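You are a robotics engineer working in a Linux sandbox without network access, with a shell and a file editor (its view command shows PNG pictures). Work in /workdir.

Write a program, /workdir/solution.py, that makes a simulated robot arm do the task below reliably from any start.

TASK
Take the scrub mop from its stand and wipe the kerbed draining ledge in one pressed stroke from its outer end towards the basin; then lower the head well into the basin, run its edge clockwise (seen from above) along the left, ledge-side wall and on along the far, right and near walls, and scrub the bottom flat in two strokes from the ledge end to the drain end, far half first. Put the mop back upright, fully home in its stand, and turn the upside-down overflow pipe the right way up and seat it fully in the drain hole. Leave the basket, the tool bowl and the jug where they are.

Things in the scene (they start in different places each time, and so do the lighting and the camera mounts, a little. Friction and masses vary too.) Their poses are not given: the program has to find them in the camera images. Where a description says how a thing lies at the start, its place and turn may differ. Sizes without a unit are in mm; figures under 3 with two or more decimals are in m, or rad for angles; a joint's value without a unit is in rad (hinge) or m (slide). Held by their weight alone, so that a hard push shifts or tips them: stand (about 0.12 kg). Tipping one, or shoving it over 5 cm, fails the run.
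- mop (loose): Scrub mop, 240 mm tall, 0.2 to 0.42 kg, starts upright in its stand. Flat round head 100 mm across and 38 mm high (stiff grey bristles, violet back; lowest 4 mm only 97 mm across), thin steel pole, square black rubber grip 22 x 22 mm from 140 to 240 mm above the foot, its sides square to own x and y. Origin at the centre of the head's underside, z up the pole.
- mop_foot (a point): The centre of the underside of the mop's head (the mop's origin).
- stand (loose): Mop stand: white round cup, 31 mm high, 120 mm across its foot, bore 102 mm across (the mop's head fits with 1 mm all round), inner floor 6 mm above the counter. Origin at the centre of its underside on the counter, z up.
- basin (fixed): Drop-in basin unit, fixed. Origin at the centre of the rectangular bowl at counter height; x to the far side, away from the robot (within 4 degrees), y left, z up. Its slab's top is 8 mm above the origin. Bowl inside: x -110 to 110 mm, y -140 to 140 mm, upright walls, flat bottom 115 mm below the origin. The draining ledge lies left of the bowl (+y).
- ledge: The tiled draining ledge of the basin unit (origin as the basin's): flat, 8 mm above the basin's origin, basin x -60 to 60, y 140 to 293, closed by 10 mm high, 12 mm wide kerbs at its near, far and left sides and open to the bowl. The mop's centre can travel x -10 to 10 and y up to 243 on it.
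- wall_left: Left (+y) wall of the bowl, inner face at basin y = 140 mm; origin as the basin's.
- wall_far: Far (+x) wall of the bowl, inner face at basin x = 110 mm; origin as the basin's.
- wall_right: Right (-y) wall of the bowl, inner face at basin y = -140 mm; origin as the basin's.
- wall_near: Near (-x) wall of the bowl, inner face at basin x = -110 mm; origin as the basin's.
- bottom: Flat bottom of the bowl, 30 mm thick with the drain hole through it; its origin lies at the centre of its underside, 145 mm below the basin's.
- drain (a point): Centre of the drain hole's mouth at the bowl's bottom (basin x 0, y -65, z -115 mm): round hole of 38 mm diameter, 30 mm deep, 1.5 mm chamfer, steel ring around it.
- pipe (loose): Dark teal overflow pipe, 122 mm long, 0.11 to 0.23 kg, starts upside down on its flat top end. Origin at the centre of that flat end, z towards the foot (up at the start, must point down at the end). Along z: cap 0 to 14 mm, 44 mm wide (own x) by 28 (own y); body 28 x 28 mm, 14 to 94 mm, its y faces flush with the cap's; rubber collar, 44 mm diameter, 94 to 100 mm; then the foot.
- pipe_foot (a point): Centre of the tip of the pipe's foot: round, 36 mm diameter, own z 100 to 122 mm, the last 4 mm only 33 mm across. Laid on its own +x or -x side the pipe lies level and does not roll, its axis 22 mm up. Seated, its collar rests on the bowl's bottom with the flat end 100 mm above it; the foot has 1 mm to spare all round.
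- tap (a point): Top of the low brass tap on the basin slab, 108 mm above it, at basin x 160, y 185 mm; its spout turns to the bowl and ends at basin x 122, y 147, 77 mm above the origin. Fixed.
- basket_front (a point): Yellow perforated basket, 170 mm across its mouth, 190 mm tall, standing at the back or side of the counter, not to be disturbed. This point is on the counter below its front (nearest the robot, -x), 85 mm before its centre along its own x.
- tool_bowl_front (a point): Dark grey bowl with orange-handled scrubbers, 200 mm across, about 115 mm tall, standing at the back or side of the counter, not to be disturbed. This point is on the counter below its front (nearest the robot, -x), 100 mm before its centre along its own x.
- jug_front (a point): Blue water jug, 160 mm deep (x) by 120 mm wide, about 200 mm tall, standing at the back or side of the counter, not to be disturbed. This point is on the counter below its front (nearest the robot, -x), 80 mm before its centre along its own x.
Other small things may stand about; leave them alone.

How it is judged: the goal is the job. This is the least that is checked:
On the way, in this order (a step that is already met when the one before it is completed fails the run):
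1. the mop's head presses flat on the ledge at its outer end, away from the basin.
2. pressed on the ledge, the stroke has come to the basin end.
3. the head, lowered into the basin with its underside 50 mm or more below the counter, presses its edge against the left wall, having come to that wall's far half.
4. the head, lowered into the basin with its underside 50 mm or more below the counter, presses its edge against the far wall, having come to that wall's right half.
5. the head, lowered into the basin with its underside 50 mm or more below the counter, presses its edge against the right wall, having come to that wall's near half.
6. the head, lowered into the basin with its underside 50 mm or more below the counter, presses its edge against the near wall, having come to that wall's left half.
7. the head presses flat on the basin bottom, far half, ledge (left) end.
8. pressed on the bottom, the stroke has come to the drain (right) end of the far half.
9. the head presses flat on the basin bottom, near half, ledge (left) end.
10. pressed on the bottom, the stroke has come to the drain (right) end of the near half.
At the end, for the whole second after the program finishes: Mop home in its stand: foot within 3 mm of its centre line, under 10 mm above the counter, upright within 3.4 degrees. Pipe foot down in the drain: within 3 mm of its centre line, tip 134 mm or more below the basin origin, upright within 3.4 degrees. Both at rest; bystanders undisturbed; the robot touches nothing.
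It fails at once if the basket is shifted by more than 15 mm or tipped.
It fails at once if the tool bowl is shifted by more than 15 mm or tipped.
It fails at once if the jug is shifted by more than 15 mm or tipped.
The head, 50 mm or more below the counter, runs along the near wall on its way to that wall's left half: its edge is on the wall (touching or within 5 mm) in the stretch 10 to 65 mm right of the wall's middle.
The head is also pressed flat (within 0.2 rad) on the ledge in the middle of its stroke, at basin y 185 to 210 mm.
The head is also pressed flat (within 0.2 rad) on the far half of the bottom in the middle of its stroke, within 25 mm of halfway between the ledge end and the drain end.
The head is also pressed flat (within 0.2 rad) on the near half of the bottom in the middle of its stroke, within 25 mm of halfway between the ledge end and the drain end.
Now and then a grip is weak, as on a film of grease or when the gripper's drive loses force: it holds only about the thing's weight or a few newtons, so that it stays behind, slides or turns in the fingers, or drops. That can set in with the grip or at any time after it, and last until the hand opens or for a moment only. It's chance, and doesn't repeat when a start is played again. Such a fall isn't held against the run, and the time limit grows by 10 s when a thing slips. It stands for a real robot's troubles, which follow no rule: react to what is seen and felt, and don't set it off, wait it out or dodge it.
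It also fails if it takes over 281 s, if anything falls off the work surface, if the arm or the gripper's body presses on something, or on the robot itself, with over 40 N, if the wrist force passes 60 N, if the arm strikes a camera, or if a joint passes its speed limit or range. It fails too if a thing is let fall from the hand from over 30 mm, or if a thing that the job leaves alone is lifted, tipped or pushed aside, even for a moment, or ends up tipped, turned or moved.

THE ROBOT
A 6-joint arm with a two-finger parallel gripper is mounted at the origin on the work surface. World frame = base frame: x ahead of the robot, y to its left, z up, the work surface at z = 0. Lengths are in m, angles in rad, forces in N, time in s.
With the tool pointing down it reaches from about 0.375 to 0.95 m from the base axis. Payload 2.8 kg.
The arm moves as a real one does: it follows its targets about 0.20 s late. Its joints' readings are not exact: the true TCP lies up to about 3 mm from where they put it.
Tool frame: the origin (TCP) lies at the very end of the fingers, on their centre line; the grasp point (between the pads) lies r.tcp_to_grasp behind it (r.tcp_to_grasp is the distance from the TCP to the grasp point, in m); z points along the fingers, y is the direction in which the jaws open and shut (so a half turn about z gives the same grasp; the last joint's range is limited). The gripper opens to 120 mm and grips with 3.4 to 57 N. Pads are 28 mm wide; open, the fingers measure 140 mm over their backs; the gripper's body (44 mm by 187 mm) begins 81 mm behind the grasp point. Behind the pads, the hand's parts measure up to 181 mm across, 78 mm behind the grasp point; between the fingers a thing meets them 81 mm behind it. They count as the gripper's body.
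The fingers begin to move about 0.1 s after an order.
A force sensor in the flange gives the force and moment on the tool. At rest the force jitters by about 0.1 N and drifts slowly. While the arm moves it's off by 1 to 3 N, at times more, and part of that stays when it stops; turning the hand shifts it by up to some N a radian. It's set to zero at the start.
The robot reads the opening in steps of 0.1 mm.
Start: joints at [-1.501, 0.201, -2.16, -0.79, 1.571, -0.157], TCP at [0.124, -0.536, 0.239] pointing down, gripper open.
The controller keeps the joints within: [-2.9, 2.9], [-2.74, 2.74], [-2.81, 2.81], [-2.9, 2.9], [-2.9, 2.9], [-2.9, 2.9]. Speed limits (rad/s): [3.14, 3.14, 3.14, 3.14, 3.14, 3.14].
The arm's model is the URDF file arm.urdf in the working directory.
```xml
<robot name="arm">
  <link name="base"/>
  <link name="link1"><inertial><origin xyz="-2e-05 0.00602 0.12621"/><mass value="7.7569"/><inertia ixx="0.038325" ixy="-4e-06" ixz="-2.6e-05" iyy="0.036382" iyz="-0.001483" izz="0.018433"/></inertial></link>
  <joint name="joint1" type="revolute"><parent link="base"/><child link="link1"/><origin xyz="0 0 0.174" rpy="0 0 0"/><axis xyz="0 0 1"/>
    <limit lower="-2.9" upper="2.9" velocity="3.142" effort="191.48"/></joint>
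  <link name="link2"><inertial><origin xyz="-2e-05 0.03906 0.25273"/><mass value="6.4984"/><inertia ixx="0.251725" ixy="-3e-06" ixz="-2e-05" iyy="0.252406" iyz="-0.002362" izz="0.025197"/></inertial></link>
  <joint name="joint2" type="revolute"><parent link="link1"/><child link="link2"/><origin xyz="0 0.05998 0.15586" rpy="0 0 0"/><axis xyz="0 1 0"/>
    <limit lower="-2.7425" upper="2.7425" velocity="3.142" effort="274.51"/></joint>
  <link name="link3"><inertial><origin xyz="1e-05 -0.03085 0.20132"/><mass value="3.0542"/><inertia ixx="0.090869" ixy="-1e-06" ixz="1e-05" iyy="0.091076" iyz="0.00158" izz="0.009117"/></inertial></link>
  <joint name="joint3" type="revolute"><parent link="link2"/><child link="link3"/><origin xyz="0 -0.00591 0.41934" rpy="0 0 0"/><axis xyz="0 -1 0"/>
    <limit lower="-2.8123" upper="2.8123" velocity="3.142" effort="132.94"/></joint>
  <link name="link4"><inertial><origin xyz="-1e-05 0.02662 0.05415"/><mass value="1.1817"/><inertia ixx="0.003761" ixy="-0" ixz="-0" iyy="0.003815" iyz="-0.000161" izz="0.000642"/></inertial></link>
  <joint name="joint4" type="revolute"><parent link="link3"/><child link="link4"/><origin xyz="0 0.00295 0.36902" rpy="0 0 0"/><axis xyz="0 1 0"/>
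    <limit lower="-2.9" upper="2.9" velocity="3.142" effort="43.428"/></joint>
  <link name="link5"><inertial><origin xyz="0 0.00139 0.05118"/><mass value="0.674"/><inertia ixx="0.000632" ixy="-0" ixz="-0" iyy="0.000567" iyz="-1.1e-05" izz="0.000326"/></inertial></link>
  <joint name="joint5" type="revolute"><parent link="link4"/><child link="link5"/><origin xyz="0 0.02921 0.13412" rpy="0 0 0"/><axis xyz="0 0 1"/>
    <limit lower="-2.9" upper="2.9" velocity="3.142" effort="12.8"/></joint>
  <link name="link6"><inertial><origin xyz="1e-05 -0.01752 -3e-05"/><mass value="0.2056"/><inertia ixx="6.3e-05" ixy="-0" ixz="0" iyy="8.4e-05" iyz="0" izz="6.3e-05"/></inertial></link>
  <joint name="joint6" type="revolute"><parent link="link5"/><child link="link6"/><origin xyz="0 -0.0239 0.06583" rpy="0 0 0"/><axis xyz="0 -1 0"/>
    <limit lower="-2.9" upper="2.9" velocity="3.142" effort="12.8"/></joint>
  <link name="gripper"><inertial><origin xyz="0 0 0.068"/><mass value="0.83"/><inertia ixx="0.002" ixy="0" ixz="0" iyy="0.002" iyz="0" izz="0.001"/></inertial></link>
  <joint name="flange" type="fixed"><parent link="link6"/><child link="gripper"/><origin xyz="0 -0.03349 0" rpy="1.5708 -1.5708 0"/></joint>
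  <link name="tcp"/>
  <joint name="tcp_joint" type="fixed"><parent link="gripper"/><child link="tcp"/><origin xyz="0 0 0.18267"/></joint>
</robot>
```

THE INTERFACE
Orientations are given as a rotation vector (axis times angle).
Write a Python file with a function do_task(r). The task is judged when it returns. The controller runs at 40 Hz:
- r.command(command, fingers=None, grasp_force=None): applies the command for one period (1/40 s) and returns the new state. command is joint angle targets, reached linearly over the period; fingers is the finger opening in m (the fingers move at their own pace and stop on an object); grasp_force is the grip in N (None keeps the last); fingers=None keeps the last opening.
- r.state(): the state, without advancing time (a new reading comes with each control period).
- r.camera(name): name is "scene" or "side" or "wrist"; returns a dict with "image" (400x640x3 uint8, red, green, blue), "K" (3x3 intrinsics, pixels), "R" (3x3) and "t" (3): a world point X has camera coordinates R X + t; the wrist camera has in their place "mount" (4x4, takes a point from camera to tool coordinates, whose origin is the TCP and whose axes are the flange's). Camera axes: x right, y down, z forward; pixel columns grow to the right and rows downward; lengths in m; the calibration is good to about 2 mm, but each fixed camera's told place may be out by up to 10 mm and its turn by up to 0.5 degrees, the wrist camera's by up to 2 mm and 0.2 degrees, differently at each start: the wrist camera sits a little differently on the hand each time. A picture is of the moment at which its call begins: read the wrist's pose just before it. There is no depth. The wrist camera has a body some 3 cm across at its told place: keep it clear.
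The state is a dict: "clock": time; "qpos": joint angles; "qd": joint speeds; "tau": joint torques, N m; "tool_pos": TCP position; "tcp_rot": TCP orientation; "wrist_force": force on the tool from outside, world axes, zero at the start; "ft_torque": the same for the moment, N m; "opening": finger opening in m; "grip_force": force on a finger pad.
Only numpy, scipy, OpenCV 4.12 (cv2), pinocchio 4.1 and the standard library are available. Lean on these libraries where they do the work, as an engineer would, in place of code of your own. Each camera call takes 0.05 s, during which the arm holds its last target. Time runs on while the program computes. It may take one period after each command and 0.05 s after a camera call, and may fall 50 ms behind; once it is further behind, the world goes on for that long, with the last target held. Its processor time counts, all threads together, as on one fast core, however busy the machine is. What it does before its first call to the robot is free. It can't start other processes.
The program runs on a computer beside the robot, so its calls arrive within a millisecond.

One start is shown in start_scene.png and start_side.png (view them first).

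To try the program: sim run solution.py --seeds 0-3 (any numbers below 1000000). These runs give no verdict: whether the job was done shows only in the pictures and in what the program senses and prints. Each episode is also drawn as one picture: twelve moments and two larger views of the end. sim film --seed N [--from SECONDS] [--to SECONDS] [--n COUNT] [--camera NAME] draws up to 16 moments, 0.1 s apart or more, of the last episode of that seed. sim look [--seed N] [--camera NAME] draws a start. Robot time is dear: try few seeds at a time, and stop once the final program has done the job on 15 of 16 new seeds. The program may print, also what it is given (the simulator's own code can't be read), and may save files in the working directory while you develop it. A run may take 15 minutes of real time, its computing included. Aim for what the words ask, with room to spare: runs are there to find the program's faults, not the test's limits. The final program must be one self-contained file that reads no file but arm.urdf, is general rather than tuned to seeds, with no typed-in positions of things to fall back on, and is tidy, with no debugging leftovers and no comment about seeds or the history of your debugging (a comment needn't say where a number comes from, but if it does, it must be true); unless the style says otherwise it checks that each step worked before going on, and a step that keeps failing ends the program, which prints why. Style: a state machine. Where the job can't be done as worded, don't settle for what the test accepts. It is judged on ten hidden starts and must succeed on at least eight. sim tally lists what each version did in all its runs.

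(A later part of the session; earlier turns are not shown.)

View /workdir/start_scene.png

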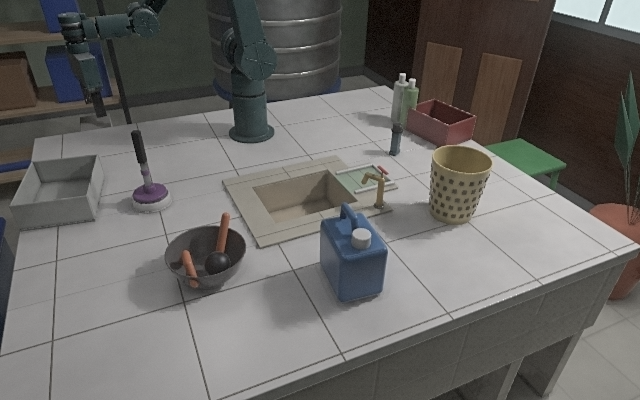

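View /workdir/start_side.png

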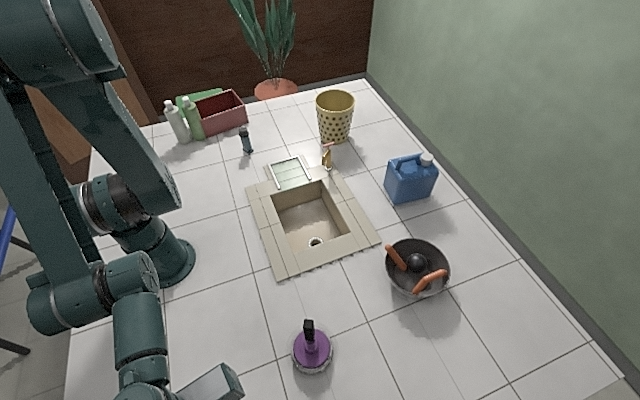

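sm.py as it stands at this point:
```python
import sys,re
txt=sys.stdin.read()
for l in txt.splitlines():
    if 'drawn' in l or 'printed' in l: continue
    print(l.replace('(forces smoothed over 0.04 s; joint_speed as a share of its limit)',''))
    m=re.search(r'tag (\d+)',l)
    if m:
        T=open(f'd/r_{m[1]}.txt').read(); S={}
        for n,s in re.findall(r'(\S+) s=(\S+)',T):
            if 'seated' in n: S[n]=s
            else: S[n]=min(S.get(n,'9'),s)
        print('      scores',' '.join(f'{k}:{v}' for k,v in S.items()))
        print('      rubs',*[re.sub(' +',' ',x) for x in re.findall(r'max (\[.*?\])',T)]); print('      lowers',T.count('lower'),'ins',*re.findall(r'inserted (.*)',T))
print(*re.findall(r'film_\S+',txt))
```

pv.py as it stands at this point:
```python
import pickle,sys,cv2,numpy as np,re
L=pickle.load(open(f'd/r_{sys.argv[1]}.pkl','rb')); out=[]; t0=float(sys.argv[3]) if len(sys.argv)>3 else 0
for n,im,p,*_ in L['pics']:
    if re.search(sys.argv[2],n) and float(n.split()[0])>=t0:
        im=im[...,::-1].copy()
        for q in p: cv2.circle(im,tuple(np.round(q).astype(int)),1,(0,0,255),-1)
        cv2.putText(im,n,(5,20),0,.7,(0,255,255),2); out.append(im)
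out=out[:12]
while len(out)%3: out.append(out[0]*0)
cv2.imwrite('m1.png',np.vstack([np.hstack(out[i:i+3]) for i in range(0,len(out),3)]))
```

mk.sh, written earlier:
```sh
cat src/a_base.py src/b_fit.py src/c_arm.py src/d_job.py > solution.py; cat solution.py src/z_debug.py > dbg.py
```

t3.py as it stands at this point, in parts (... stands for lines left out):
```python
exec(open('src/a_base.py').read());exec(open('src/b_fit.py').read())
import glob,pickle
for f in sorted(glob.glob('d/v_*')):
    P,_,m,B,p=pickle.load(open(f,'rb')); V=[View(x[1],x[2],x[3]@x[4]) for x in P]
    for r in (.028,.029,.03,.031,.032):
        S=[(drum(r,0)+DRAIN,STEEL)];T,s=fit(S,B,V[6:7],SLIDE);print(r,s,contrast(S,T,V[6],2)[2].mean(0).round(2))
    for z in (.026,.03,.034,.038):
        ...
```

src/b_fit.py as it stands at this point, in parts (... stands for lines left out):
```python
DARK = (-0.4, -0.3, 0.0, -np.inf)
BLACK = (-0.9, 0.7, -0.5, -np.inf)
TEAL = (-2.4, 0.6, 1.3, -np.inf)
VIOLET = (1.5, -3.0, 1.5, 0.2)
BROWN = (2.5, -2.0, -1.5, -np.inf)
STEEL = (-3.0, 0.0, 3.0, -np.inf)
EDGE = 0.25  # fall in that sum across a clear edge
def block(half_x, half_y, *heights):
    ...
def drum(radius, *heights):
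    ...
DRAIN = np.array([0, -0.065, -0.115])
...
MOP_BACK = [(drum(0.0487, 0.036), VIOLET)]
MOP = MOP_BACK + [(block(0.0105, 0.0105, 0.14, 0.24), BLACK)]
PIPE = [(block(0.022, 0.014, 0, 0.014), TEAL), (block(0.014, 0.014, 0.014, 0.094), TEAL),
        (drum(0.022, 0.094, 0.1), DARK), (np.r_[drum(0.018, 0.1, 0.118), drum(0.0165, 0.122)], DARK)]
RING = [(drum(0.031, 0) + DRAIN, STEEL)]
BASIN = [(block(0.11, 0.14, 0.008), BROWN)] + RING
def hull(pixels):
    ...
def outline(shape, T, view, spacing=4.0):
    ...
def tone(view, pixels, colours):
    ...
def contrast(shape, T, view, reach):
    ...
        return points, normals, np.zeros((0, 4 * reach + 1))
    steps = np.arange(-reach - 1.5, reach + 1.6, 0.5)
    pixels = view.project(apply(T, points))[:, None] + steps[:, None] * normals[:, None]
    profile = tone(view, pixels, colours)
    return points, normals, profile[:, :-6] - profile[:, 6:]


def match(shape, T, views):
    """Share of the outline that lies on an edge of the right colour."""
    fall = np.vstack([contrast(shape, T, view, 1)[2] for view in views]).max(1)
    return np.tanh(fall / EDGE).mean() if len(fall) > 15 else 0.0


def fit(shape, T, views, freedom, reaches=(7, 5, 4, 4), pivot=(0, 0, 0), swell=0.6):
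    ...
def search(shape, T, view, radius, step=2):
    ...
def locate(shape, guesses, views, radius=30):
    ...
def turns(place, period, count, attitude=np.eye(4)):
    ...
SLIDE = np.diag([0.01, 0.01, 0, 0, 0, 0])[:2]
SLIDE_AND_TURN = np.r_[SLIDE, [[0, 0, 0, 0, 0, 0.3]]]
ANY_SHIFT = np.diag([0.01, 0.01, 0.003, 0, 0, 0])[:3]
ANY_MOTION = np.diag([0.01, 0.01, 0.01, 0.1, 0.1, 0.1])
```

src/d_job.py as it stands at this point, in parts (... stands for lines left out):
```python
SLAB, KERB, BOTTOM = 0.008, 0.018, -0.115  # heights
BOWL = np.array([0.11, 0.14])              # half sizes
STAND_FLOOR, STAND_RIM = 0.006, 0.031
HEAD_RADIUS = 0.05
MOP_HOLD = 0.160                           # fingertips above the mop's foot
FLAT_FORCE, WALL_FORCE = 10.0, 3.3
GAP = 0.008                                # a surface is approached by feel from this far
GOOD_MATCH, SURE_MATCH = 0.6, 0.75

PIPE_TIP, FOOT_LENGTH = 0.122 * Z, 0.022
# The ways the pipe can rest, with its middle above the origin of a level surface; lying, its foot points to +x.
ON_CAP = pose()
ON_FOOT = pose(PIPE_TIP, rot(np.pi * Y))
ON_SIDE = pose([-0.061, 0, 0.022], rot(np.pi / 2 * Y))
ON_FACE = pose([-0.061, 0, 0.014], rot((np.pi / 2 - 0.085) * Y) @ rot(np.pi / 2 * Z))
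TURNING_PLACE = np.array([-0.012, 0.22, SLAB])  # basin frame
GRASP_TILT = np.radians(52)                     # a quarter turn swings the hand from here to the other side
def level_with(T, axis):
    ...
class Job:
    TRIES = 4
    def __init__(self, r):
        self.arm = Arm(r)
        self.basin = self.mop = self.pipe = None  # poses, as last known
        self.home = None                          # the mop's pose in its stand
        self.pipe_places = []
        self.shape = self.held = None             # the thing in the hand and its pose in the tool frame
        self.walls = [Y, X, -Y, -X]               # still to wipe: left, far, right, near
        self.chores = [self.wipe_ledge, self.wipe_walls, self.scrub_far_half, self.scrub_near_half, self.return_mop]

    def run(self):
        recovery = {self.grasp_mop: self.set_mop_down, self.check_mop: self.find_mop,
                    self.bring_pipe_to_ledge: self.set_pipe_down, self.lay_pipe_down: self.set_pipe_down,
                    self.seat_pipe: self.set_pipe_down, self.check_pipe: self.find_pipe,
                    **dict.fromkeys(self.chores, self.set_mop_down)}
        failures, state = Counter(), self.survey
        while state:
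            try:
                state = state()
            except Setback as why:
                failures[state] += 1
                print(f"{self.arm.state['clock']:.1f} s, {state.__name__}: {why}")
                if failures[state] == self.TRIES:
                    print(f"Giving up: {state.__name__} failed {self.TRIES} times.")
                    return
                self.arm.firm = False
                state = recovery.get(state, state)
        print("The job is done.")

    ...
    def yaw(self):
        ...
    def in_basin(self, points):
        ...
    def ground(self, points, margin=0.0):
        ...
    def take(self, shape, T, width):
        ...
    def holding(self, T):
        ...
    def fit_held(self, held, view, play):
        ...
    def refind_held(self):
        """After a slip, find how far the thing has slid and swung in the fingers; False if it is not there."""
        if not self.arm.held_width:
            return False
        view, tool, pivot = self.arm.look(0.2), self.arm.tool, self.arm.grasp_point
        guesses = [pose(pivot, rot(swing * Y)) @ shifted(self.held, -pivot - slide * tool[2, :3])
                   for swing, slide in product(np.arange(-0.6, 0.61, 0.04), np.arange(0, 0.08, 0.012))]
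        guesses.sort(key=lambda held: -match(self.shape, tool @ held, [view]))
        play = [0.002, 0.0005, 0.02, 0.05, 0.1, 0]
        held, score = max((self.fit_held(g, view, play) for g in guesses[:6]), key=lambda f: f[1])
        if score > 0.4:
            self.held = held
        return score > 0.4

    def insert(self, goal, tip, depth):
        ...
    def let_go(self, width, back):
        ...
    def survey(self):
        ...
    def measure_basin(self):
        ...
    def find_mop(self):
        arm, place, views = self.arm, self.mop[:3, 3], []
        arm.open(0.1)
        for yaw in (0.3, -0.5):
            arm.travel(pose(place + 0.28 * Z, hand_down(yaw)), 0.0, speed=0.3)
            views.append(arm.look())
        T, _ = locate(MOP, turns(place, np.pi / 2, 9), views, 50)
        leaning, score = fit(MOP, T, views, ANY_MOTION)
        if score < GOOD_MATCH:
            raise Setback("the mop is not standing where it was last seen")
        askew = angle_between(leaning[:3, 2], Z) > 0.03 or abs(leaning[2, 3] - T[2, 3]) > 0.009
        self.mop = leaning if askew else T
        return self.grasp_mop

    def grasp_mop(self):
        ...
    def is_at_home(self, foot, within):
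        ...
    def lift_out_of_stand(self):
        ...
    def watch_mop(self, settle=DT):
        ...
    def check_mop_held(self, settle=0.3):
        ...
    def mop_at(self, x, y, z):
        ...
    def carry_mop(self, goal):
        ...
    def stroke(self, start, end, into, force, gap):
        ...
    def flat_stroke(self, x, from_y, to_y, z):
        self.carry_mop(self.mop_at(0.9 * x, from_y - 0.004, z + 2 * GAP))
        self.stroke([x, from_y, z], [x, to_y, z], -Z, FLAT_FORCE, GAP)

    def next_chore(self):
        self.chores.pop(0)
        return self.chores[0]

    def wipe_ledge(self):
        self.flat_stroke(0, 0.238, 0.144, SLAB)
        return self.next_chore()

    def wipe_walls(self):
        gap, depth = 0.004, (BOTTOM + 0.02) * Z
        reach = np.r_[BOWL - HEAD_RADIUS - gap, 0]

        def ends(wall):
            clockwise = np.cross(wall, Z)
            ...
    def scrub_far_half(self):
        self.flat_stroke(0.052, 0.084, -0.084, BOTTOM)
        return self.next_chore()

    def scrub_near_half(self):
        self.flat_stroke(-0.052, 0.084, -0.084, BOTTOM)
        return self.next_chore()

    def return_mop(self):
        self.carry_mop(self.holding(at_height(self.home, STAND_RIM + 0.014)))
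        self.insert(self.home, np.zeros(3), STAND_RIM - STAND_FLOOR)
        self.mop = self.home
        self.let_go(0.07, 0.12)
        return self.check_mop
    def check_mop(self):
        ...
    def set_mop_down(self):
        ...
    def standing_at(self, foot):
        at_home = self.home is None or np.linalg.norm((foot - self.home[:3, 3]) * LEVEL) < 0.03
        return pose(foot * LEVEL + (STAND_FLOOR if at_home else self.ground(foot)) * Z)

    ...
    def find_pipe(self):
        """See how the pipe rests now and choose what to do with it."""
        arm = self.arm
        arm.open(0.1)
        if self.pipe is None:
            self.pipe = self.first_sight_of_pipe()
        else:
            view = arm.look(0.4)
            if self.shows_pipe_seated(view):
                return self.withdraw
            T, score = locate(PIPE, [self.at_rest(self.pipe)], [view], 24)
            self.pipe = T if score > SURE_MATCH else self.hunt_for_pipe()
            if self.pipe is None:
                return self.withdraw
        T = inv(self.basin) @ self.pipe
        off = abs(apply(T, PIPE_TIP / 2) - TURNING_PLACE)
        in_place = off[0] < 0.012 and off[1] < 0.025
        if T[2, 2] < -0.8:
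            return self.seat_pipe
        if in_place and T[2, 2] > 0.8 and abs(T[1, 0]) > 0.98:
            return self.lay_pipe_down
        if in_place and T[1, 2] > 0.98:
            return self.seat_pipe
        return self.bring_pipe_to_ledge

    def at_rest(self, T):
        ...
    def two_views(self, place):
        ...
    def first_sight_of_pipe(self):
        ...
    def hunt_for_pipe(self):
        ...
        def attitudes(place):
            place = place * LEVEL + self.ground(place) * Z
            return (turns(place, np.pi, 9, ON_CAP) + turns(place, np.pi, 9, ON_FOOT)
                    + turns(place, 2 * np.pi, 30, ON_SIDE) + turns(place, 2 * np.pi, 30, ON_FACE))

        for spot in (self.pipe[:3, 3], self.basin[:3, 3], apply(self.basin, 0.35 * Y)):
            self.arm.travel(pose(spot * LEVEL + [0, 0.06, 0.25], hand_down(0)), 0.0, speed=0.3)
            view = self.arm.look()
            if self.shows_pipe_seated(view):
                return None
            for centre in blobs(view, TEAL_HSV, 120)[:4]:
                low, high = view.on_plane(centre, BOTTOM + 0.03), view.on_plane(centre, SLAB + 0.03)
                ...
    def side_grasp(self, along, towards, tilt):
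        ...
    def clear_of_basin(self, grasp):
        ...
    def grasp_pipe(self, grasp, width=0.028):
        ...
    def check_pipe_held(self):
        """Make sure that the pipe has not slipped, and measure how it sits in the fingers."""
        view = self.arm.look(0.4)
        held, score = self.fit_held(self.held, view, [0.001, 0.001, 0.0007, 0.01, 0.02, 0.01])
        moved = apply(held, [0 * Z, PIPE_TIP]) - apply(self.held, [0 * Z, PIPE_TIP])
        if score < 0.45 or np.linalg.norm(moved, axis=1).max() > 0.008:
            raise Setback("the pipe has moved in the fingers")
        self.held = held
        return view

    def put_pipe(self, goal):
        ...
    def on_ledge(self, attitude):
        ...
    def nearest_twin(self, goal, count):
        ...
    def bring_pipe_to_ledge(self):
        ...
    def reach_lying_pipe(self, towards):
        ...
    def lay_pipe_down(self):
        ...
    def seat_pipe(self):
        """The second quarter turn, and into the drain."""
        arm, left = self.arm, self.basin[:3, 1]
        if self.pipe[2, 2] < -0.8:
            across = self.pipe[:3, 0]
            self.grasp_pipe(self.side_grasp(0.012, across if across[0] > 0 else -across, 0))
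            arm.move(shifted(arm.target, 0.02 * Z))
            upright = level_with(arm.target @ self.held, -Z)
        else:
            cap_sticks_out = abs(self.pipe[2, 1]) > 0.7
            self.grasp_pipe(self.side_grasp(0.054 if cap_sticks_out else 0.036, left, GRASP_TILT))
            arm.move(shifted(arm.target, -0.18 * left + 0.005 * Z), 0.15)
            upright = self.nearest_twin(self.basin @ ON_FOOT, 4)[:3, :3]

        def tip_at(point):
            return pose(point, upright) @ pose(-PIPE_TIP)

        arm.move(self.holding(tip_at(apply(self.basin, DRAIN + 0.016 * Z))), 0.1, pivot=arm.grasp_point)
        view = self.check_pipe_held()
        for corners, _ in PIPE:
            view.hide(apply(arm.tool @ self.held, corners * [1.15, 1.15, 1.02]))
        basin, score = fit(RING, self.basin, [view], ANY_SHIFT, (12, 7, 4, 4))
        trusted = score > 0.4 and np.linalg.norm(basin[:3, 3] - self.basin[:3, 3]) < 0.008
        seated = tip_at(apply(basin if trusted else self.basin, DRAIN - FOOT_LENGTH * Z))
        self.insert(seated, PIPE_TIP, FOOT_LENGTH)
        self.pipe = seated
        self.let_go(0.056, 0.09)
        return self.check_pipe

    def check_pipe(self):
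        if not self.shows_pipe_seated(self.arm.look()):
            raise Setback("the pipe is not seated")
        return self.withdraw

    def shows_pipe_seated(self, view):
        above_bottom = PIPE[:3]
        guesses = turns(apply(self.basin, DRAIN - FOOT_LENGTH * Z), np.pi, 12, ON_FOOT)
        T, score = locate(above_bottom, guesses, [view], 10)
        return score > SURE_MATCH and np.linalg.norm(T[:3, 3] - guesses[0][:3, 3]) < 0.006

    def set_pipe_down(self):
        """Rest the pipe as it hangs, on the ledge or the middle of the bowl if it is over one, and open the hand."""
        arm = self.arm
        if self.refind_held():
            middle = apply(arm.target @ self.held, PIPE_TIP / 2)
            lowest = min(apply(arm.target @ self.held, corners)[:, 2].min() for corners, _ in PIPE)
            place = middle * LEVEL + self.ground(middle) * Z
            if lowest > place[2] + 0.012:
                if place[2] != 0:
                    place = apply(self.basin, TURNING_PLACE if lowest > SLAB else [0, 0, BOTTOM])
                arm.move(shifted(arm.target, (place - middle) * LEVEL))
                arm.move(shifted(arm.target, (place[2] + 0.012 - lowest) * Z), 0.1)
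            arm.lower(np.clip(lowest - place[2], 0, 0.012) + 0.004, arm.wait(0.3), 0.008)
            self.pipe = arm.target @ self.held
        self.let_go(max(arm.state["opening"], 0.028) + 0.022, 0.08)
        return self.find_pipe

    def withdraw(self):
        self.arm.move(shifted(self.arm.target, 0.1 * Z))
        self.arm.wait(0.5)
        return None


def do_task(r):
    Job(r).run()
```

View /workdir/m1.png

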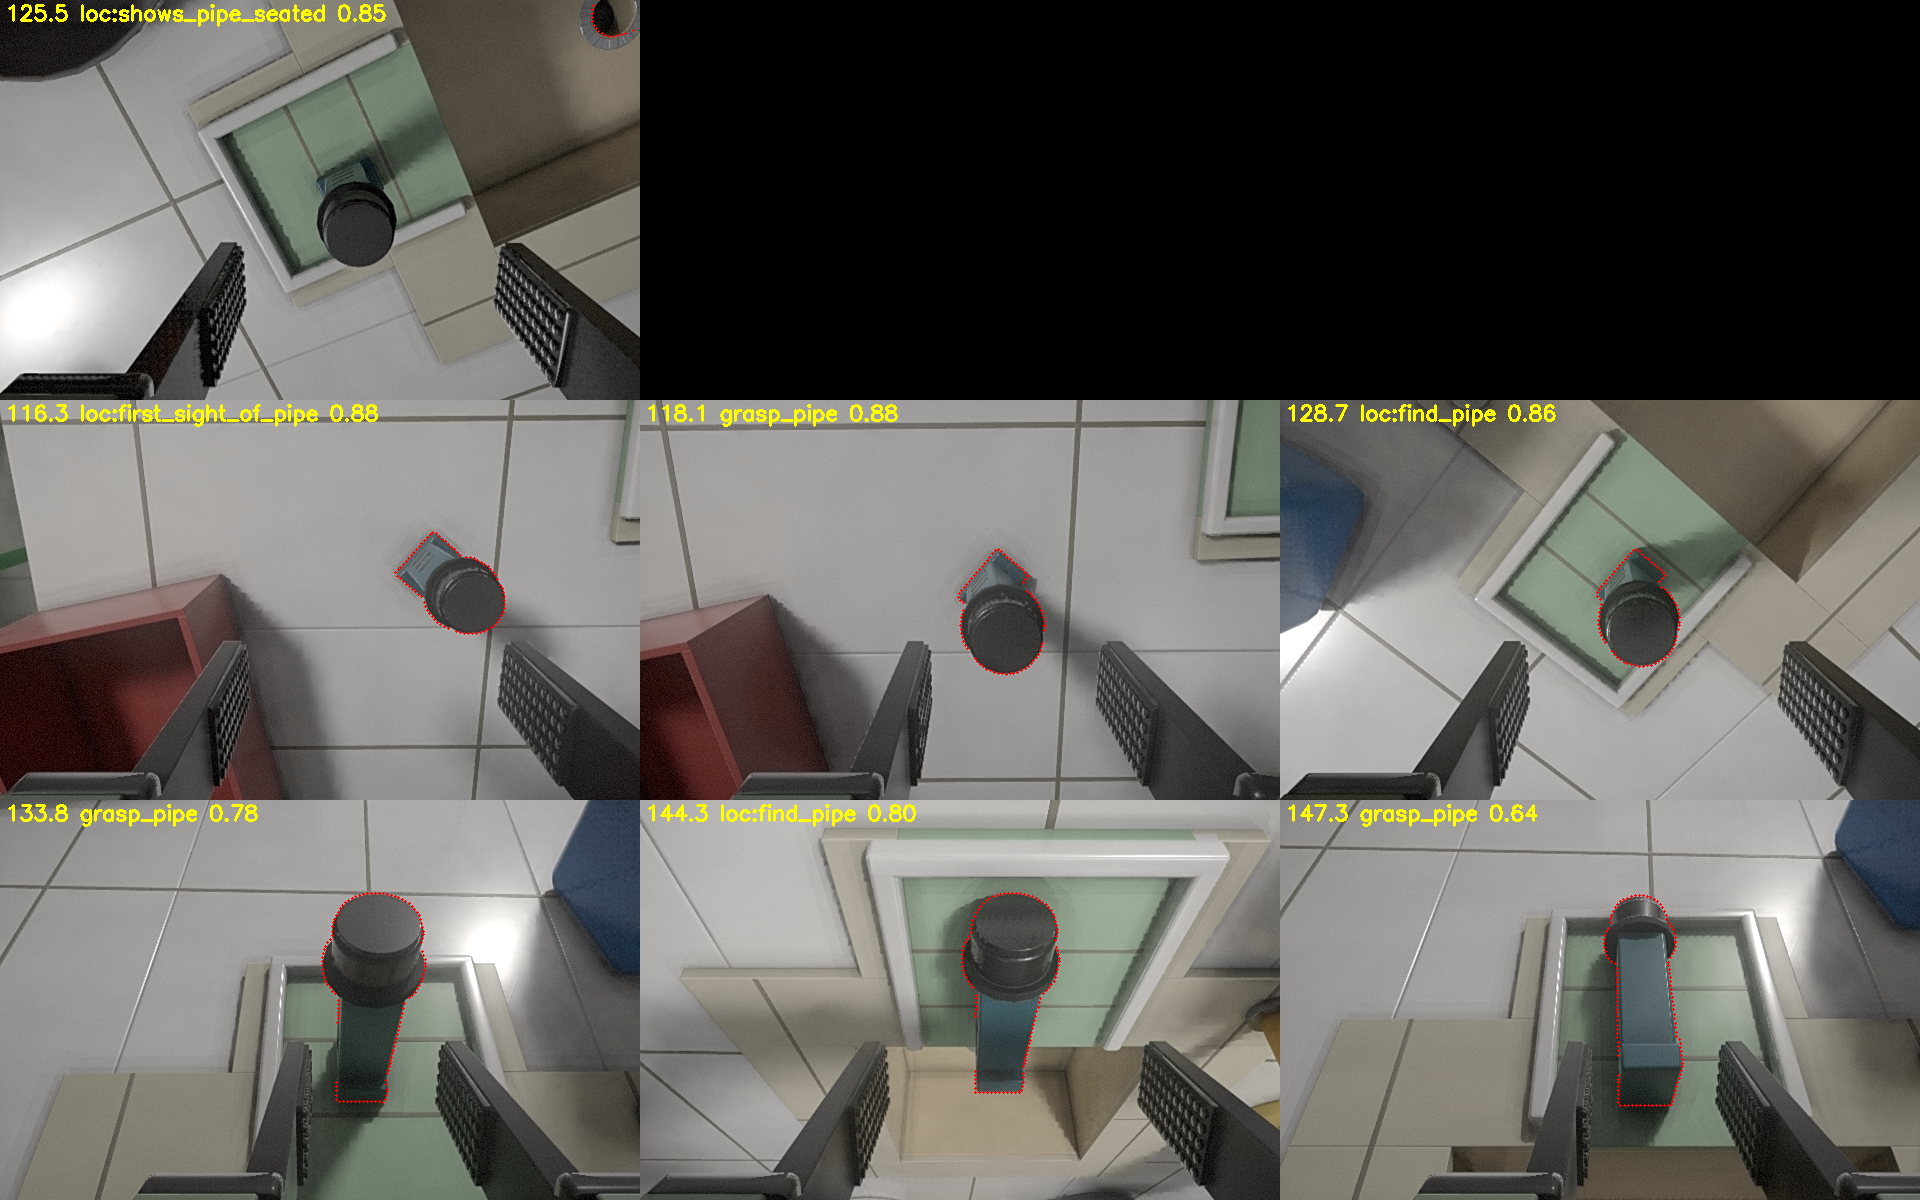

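```bash
cd /workdir; python3 - <<'E'
def rep(a,b,new):
    global s
    i=s.index(a);j=s.index(b,i); s=s[:i]+new+s[j:]
s=open('src/b_fit.py').read()
s=s.replace("def match(shape, T, views):","def match(shape, T, views, reach=1):").replace("lies on an edge of the right colour","has an edge of the right colour within reach").replace("contrast(shape, T, view, 1)[2]","contrast(shape, T, view, reach)[2]")
open('src/b_fit.py','w').write(s)
s=open('src/d_job.py').read()
rep("    def shows_pipe_seated","    def withdraw",'''    def shows_pipe_seated(self, view):
        guesses = turns(apply(self.basin, DRAIN - FOOT_LENGTH * Z), np.pi, 12, ON_FOOT)
        top, body, collar = view.project(apply(guesses[0], np.outer([0, 0.03, 0.1], Z)))
        teal_there = any(np.linalg.norm(centre - body) < 60 for centre in blobs(view, TEAL_HSV, 120))
        if not (teal_there and view.sees(top) and view.sees(collar)):
            return False
        T, score = locate(PIPE[:-1], guesses, [view], 10)
        return score > SURE_MATCH and np.linalg.norm(T[:3, 3] - guesses[0][:3, 3]) < 0.005

    def set_pipe_down(self):
        """Rest the pipe and open the hand, so that it can be gripped afresh."""
        arm = self.arm
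        if self.refind_held():
            ground = self.ground(apply(arm.target @ self.held, PIPE_TIP / 2))
            if self.lowest_of_pipe() > ground + 0.006:
                ground = self.bring_pipe_over_rest(ground)
            arm.lower(max(self.lowest_of_pipe() - ground, 0) + 0.006, arm.wait(0.4))
        if self.held is not None:
            self.pipe = arm.tool @ self.held
        self.let_go(max(arm.state["opening"], 0.028) + 0.022, 0.08)
        return self.find_pipe

    def lowest_of_pipe(self):
        return min(apply(self.arm.target @ self.held, corners)[:, 2].min() for corners, _ in PIPE)

    def bring_pipe_over_rest(self, ground):
        """Hold the pipe just over the resting pose that takes the least turn of the hand; returns the height there."""
        arm = self.arm
        rests = [(self.on_ledge(attitude), SLAB) for attitude in (ON_CAP, ON_SIDE, ON_FACE)]
        rests.append((self.basin @ pose([0, -0.018, BOTTOM]) @ ON_FOOT, BOTTOM))
        options = []
        for (rest, height), twin in product(rests, turns(0 * Z, 2 * np.pi, 2)):
            middle = apply(rest, PIPE_TIP / 2)
            options += [(self.holding(T), height) for T in turns(middle, 2 * np.pi, 36, shifted(rest @ twin, -middle))]
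        goal, height = max(options, key=lambda o: (angle_between(o[0][:3, 2], -Z) < GRASP_TILT + 0.08,
                                                   np.sum(o[0][:3, :3] * arm.target[:3, :3])))
        if max(ground, height) > BOTTOM:
            arm.move(shifted(arm.target, max(KERB + 0.01 - self.lowest_of_pipe(), 0) * Z))
        arm.move(shifted(arm.target, (goal - arm.target)[:3, 3] * LEVEL))
        arm.move(shifted(goal, 0.014 * Z), 0.1, pivot=arm.grasp_point)
        return height

''')
s=s.replace("self.let_go(max(arm.state[\"opening\"], 0.028) + 0.022, 0.08)","self.let_go(np.clip(arm.state[\"opening\"], 0.028, 0.044) + 0.022, 0.08)")
rep("        guesses = [pose(pivot, rot(swing","        play = [0.002",'''        swings, slides = (1.5, 0.03) if self.shape is PIPE else (0.6, 0.08)
        guesses = [pose(pivot, rot(swing * Y)) @ shifted(self.held, -pivot - slide * tool[2, :3])
                   for swing, slide in product(np.arange(-swings, swings, 0.05), np.arange(0, slides, 0.011))]
        guesses.sort(key=lambda held: -match(self.shape, tool @ held, [view], 5))
''')
s=s.replace("        if score > 0.4:\n            self.held = held\n        return score > 0.4","        if score > FAIR_MATCH:\n            self.held = held\n        return score > FAIR_MATCH").replace("GOOD_MATCH, SURE_MATCH = 0.6, 0.75","FAIR_MATCH, GOOD_MATCH, SURE_MATCH = 0.45, 0.58, 0.72").replace("score < 0.45 or","score < FAIR_MATCH or").replace("trusted = score > 0.4 ","trusted = score > FAIR_MATCH ")
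rep("        arm, place, views = self.arm, self.mop","        leaning, score",'''        arm, place = self.arm, self.mop[:3, 3]
        arm.open(0.1)
        arm.travel(pose(place * LEVEL + 0.295 * Z, hand_down(0.3)), 0.0, speed=0.3)
        views = [arm.look()]
        for centre in blobs(views[0], VIOLET_HSV, 500)[:1]:
            self.mop = self.standing_at(self.seen_at(views[0], centre, 0.038))
        place = self.mop[:3, 3]
        arm.travel(pose(place + 0.285 * Z, hand_down(-0.5)), arm.target[2, 3] - 0.005)
        views.append(arm.look())
        T, _ = locate(MOP, turns(place, np.pi / 2, 9), views)
''')
rep("    def take(","    def take(",'''    def seen_at(self, view, pixel, height):
        """Where a thing seen at the pixel is, if it is at some height above what it rests on."""
        high = view.on_plane(pixel, SLAB + height)
        return view.on_plane(pixel, BOTTOM + height) if self.ground(high) == BOTTOM else high

''')
rep("                low, high = view.on_plane","                if score >","                T, score = locate(PIPE, attitudes(self.seen_at(view, centre, 0.03)), [view])\n")
s=s.replace("self.home is None or np.linalg.norm((foot - self.home[:3, 3]) * LEVEL) < 0.03","self.home is None or self.is_at_home(foot, 0.03)")
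open('src/d_job.py','w').write(s)
E
cat > src/y_hook.py <<'E'

def _hook(r):
    tag='%05d'%(abs(r.camera('side')['t'][0])*1e5); part,faults=FAULTS[tag]; faults=list(faults)
    class H:
        tcp_to_grasp=r.tcp_to_grasp; on=None; t0=None; state=staticmethod(r.state); camera=staticmethod(r.camera)
        def command(h,q,fingers=None,grasp_force=None):
            s=r.state(); f=sys._getframe()
            while f.f_back.f_code.co_name!='run': f=f.f_back
            cur=f.f_back.f_locals['state'].__name__
            if fingers: h.on=None; grasp_force=20.
            if faults and not h.on and cur==faults[0][0] and _L['arm'].held_width:
                h.t0=h.t0 or s['clock']
                if s['clock']-h.t0>=faults[0][1]:
                    h.on=faults.pop(0)[2]; h.t0=None; h.n=0; h.w=s['opening']; print('FAULT',h.on,cur,round(s['clock'],1))
            if h.on:
                h.n+=1; grasp_force=3.4; fingers=h.w+.003 if h.n<={'weak':0,'slide':4,'drop':16}[h.on] else 0.
            s=dict(r.command(q,fingers=fingers,grasp_force=grasp_force))
            if h.on: s['grip_force']=57.
            return s
    if part=='pipe':
        f=Job.measure_basin
        def measure_basin(j): f(j); return j.find_pipe
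        Job.measure_basin=measure_basin
    else:
        f=Job.check_mop
        def check_mop(j): f(j)
        Job.check_mop=check_mop
    return H()
E
sh mk.sh; (cat dbg.py src/y_hook.py; echo "FAULTS={'54387':('mop',[('wipe_ledge',3.0,'slide'),('wipe_walls',16,'weak'),('return_mop',4.6,'slide')]),
'53425':('pipe',[('bring_pipe_to_ledge',1.6,'drop'),('lay_pipe_down',1.7,'drop'),('seat_pipe',1.3,'weak')]),
'55619':('pipe',[('lay_pipe_down',1.7,'drop'),('seat_pipe',2.0,'drop')])}") > flt.py; sim run flt.py --seeds 0-2 | python3 sm.py
```

```text
seed 0: ran (168.95 s)
  peaks : {'wrist_N': 17.14, 'joint_speed': 0.61}
    tag 54387
      scores loc:measure_basin:0.78 measure_basin:0.78 loc:find_mop:0.87 find_mop:0.92 check_mop_held:0.87 watch_mop:0.85 loc:check_mop:0.94 check_mop:0.94
      rubs [ 8.2 13.6 19.5] [1.5 3.5 6.8] [1.2 3.3 4.4] [2.5 3.6 4.9] [2.2 3.3 4.2] [ 4.6 13.1 20.2] [ 2.2 12.5 19.8]
      lowers 7 ins [ 1.1 -1.2 -0.1]
    FAULT slide wipe_ledge 23.6
    23.8 s, wipe_ledge: the mop has moved in the fingers
    FAULT weak wipe_walls 63.1
    65.9 s, wipe_walls: it gives way when pressed
    FAULT slide return_mop 137.9
    145.7 s, return_mop: it found no bottom in the hole
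    The job is done.
seed 1: ran (111.12 s, 4.47 s of it while the program computed)
  peaks : {'wrist_N': 4.4, 'joint_speed': 0.62}
    tag 53425
      scores loc:measure_basin:0.79 measure_basin:0.79 loc:first_sight_of_pipe:0.88 grasp_pipe:0.82 check_pipe_held:0.48 loc:find_pipe:0.13 loc:hunt_for_pipe:0.59 hunt_for_pipe:0.66
      rubs
      lowers 1 ins
    FAULT drop bring_pipe_to_ledge 19.3
    19.9 s, bring_pipe_to_ledge: it slipped out of the fingers
    58.3 s, find_pipe: the pipe is nowhere to be seen
    75.5 s, find_pipe: the pipe is nowhere to be seen
    92.5 s, find_pipe: the pipe is nowhere to be seen
    109.6 s, find_pipe: the pipe is nowhere to be seen
    Giving up: find_pipe failed 4 times.
seed 2: ran (100.77 s, 0.49 s of it while the program computed)
  peaks : {'wrist_N': 8.56, 'joint_speed': 0.62}
    tag 55619
      scores loc:measure_basin:0.81 measure_basin:0.81 loc:first_sight_of_pipe:0.91 grasp_pipe:0.78 check_pipe_held:0.09 loc:find_pipe:0.26 loc:hunt_for_pipe:0.67 hunt_for_pipe:0.88 seat_pipe:0.69 loc:shows_pipe_seated:0.92
      rubs
      lowers 7 ins [ 0.6 -0.4 -0. ]
    FAULT drop lay_pipe_down 34.3
    35.7 s, lay_pipe_down: the pipe has moved in the fingers
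    FAULT drop seat_pipe 65.0
    65.6 s, seat_pipe: it slipped out of the fingers
    The job is done.
3 run
film_34_0.png film_34_1.png film_34_2.png
```

```bash
cd /workdir; tail -n +9 d/r_53425.txt | head -32| cut -c1-150; echo; tail -n +18 d/r_55619.txt | cut -c1-150; echo; tail -22 d/r_54387.txt;  python3 pv.py 53425 '.' 19
```

View /workdir/m1.png

```text
  13.5    loc:first_sight_of_pipe s=0.88 [416.7 527.7  -0. ] d [ 2.7 -0.3 -0. ] rot [  0.    0.  128.5]
  13.5 == done find_pipe peakF 12.9 
  15.3    grasp_pipe s=0.91 [416.6 528.   -0. ] d [-0.1  0.3  0. ] rot [0.  0.  0.3]
  17.7 grip 0.042550000000000004 57.000020295381546 [0.1 0.9 2.2 0.1 0.  0. ]
  18.6    check_pipe_held s=0.88 [415.6 526.3  16.5] d [-0.2 -0.1 -0.1] rot [-0.1  0.2  0. ]
  21.1 == done set_pipe_down peakF 7.1 
  21.9    loc:find_pipe s=0.13 [446.7 417.4   0. ] d [ -4.6 -16.3   0. ] rot [0.  0.  0.6]
  23.9    loc:hunt_for_pipe s=0.66 [445.  406.2  22. ] d [52.  14.5 22. ] rot [ 118.8   16.6 -118.8]
  27.5    loc:hunt_for_pipe s=0.69 [444.9 406.2  22. ] d [58.5 16.7 22. ] rot [ 119.    16.2 -119. ]
  27.5    hunt_for_pipe s=0.74 [444.2 408.7  23.1] d [-0.7  2.6  1.1] rot [7.9 1.7 1.4]
  27.5 == done find_pipe peakF 10.6 
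  29.6    grasp_pipe s=0.82 [445.  408.7  23.1] d [ 0.8 -0.1  0. ] rot [ 0. -0. -0.]
  32.0 grip 0.029325 55.01640991373279 [-1.2 -0.3  2.6  0.   0.   0. ]
  32.9    check_pipe_held s=0.48 [444.5 410.3  40.7] d [-0.8  1.7 -0.2] rot [-0.2  0.2  0.5]
  35.7    check_pipe_held s=0.55 [507.6 222.7  51.3] d [ 0.5 -0.3 -0.4] rot [0.2 0.1 0.2]
  38.5 lower [0.2 0.2 0. ] [504.3 277.9  23. ]
  39.6 == done bring_pipe_to_ledge peakF 10.0 
  40.4    loc:find_pipe s=0.71 [503.7 222.1  30. ] d [-4.3 -0.7  0. ] rot [ 0.   0.  -0.7]
  43.6    loc:hunt_for_pipe s=0.66 [502.4 221.9  30. ] d [  2.4 -45.7  22. ] rot [-71.   68.1  71. ]
  46.7    loc:hunt_for_pipe s=0.67 [503.1 221.9  30. ] d [  3.2 -61.   22. ] rot [-71.2  68.   71.2]
  46.7    hunt_for_pipe s=0.68 [501.8 221.9  29.6] d [-1.2 -0.  -0.4] rot [ 0.5  3.3 -0.7]
  49.1    loc:hunt_for_pipe s=0.76 [501.9 222.6  30. ] d [  2.  -50.2  22. ] rot [-71.2  68.1  71.2]
  52.5    loc:hunt_for_pipe s=0.68 [503.1 221.9  30. ] d [  3.9 -61.7  22. ] rot [-71.2  68.   71.2]
  52.5    hunt_for_pipe s=0.67 [502.9 221.9  29.4] d [-0.2  0.  -0.6] rot [ 0.6  0.4 -0.2]
  54.6    loc:hunt_for_pipe s=0.59 [504.2 221.4  30. ] d [  2.3 -43.7  22. ] rot [-71.5  67.8  71.5]
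  58.3    loc:hunt_for_pipe s=0.69 [503.2 221.9  30. ] d [  2.2 -60.4  22. ] rot [-71.3  68.   71.3]
  58.3    hunt_for_pipe s=0.69 [503.1 221.9  29.7] d [-0.1  0.1 -0.3] rot [ 0.5  0.5 -0.1]
  59.0    loc:find_pipe s=0.67 [503.7 221.8  30. ] d [-4.3 -1.   0. ] rot [ 0.  -0.  -0.8]
  60.7    loc:hunt_for_pipe s=0.67 [502.8 222.   30. ] d [  2.7 -45.6  22. ] rot [-71.2  68.   71.2]
  63.9    loc:hunt_for_pipe s=0.68 [503.2 221.9  30. ] d [  3.2 -61.   22. ] rot [-71.2  68.   71.2]
  63.9    hunt_for_pipe s=0.68 [502.3 221.9  29.6] d [-0.9 -0.  -0.4] rot [ 0.5  2.2 -0.5]
  66.2    loc:hunt_for_pipe s=0.76 [501.9 222.6  30. ] d [  2.  -50.4  22. ] rot [-71.1  68.1  71.1]

  25.3 == done find_pipe peakF 1.9 
  30.2    grasp_pipe s=0.88 [514.9 252.4   8. ] d [0.4 0.1 0. ] rot [ 0. -0. -3.]
  32.6 grip 0.02783 56.99952185153961 [-0.6 -0.8  1.9  0.2 -0.  -0. ]
  33.5    check_pipe_held s=0.86 [514.5 254.5  25.6] d [-0.4  2.2  0.1] rot [ 1.7 -0.2  0. ]
  35.7    check_pipe_held s=0.09 [510.8 191.2  59.9] d [-0.  -0.2 -0. ] rot [ 0.2 -0.   0. ]
  37.4 lower [ 0.2 -0.   0. ] [514.7 229.8  50.5]
  38.5 == done set_pipe_down peakF 6.6 
  39.3    loc:find_pipe s=0.26 [516.3 246.4   8. ] d [ 1.8 -2.6  0. ] rot [0.  0.  0.4]
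  42.6    loc:hunt_for_pipe s=0.74 [515.9 227.5  30. ] d [  0.9 -45.2  22. ] rot [-69.6  69.   69.6]
  45.8    loc:hunt_for_pipe s=0.67 [516.2 227.   30. ] d [  0.8 -61.6  22. ] rot [-69.8  68.9  69.8]
  45.8    hunt_for_pipe s=0.88 [512.9 229.1  30.7] d [-3.4  2.1  0.7] rot [ 5.5 10.6 -2.3]
  45.8 == done find_pipe peakF 5.9 
  49.2    grasp_pipe s=0.78 [512.5 229.1  30.7] d [-0.3  0.   0. ] rot [ 0.   0.  -0.2]
  51.6 grip 0.03013 54.33116301181144 [-2.1 -0.6  6.1 -0.2  0.6  0.1]
  52.5    check_pipe_held s=0.58 [510.1 229.2  47.9] d [-2.2  0.1 -0.3] rot [ 0.3 -0.  -0.6]
  53.6    check_pipe_held s=0.74 [511.6 192.1  52.8] d [-0.7 -0.1 -0.2] rot [ 0.  -0.  -0.4]
  56.4 lower [-0.2  0.5  0. ] [516.2 246.   23.2]
  57.5 == done bring_pipe_to_ledge peakF 8.9 
  58.2    loc:find_pipe s=0.84 [518.  190.7  30. ] d [ 6.1 -0.9  0. ] rot [-0.  -0.   1.4]
  58.2 == done find_pipe peakF 5.8 
  60.6    grasp_pipe s=0.80 [518.2 190.8  30. ] d [0.2 0.1 0. ] rot [-0.  -0.  -0.5]
  63.0 grip 0.02783 56.99175238609314 [ 0.8 -1.   1.3  0.1 -0.  -0. ]
  63.9    check_pipe_held s=0.92 [517.8 190.9  47.6] d [-0.4  0.1 -0.2] rot [-0.  -0.2  0. ]
  66.8 == done set_pipe_down peakF 5.3 
  67.6    loc:find_pipe s=0.92 [497.8   7.6 -93. ] d [-10.9  -3.    0. ] rot [0.  0.  3.1]
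  67.6 == done find_pipe peakF 5.7 
  70.3    grasp_pipe s=0.78 [494.2   6.7 -93. ] d [-3.6 -0.9  0. ] rot [ 0.  -0.  -0.9]
  72.8 grip 0.03036 54.13164980466149 [-0.6  0.3  4.3 -0.1  0.3  0. ]
  73.7    check_pipe_held s=0.63 [493.3   6.2 -74.5] d [-1.1 -0.6  0.9] rot [-1.1 -0.1 -0.4]
  76.3    check_pipe_held s=0.78 [509.9 190.7  52. ] d [-1.6 -0.4  0.1] rot [-0.2 -0.  -0.8]
  78.8 lower [ 0.1 -0.2  0. ] [516.6 248.3  24.3]
  79.9 == done bring_pipe_to_ledge peakF 11.6 
  80.7    loc:find_pipe s=0.91 [518.3 191.6  30. ] d [ 6.4 -0.1 -0. ] rot [-0.  -0.   1.7]
  80.7 == done find_pipe peakF 4.8 
  83.0    grasp_pipe s=0.82 [518.4 192.2  30. ] d [0.1 0.7 0. ] rot [ 0.  -0.  -0.5]
  85.4 grip 0.02783 56.99469745159149 [ 0.1 -1.   1.1  0.  -0.  -0. ]
  86.3    check_pipe_held s=0.94 [518.  192.4  47.5] d [-0.4  0.1 -0.2] rot [-0.  -0.2  0. ]
  89.8    check_pipe_held s=0.84 [514.2 -33.   23.3] d [-0.4 -0.1 -0.1] rot [ 0.1 -0.2  0.2]
  89.8    seat_pipe s=0.69 [516.9  31.4  -1.2] d [-0.2 -0.9 -1.2] rot [ 0. -0.  0.]
  94.0 lower None [514.7 -37.5 -47.3]
  94.9 lower None [514.7 -37.5 -55.2]
  96.5 lower [-0.1 -0.1  0. ] [515.4 -38.  -61. ]
  96.5 inserted [ 0.6 -0.4 -0. ]
  97.7 == done seat_pipe peakF 9.0 
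  98.2    loc:shows_pipe_seated s=0.92 [514.8 -33.1 -15. ] d [ 0.5 -0.5  0. ] rot [ 0.   0.  87.6]
  98.2 == done check_pipe peakF 5.4 

 133.2 == done scrub_near_half peakF 19.2 
 137.8    check_mop_held s=0.88 [ 455.8 -343.4   45. ] d [-0.3  0.2  0. ] rot [0.1 0.1 0. ]
 141.9 lower None [ 458.2 -345.7  185.3]
 143.1 lower None [ 457.2 -345.4  173.9]
 145.7 lower None [ 455.9 -344.9  159.9]
 147.4 == done set_mop_down peakF 11.6 
 150.7    loc:find_mop s=0.94 [ 455.1 -343.9    6. ] d [-7.  -4.2  0. ] rot [ 0.   0.  72.5]
 150.7    find_mop s=0.95 [ 454.7 -343.4    5.3] d [-0.4  0.5 -0.7] rot [0.3 0.1 0.7]
 150.7 == done find_mop peakF 14.2 
 155.3 grip 0.02162 57.00578250779074 [-0.1  0.1  0.6  0.1  0.   0. ]
 155.3    check_mop_held s=0.87 [ 455.3 -344.2    6. ] d [ 0.3 -0.2  0. ] rot [-0.1 -0.1  0. ]
 157.7    check_mop_held s=0.88 [ 455.3 -344.3   33.8] d [-0.1 -0.2  0. ] rot [-0.1  0.   0. ]
 157.7 == done grasp_mop peakF 10.7 
 158.7    check_mop_held s=0.88 [ 454.9 -343.9   44.9] d [-0.  0.  0.] rot [0. 0. 0.]
 162.9 lower None [ 455.2 -343.8  182.6]
 164.1 lower None [ 455.2 -343.8  171.8]
 165.7 lower [-0.  -0.1  0. ] [ 455.8 -344.7  165.9]
 165.7 inserted [ 1.1 -1.2 -0.1]
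 167.1 == done return_mop peakF 11.7 
 167.6    loc:check_mop s=0.94 [ 455.7 -344.1    6. ] d [ 0.7 -0.2  0. ] rot [0.  0.  5.4]
 167.6    check_mop s=0.94 [ 455.8 -343.6    7.8] d [0.1 0.5 1.8] rot [0.2 0.2 0. ]
 167.6 == done check_mop peakF 9.9
```

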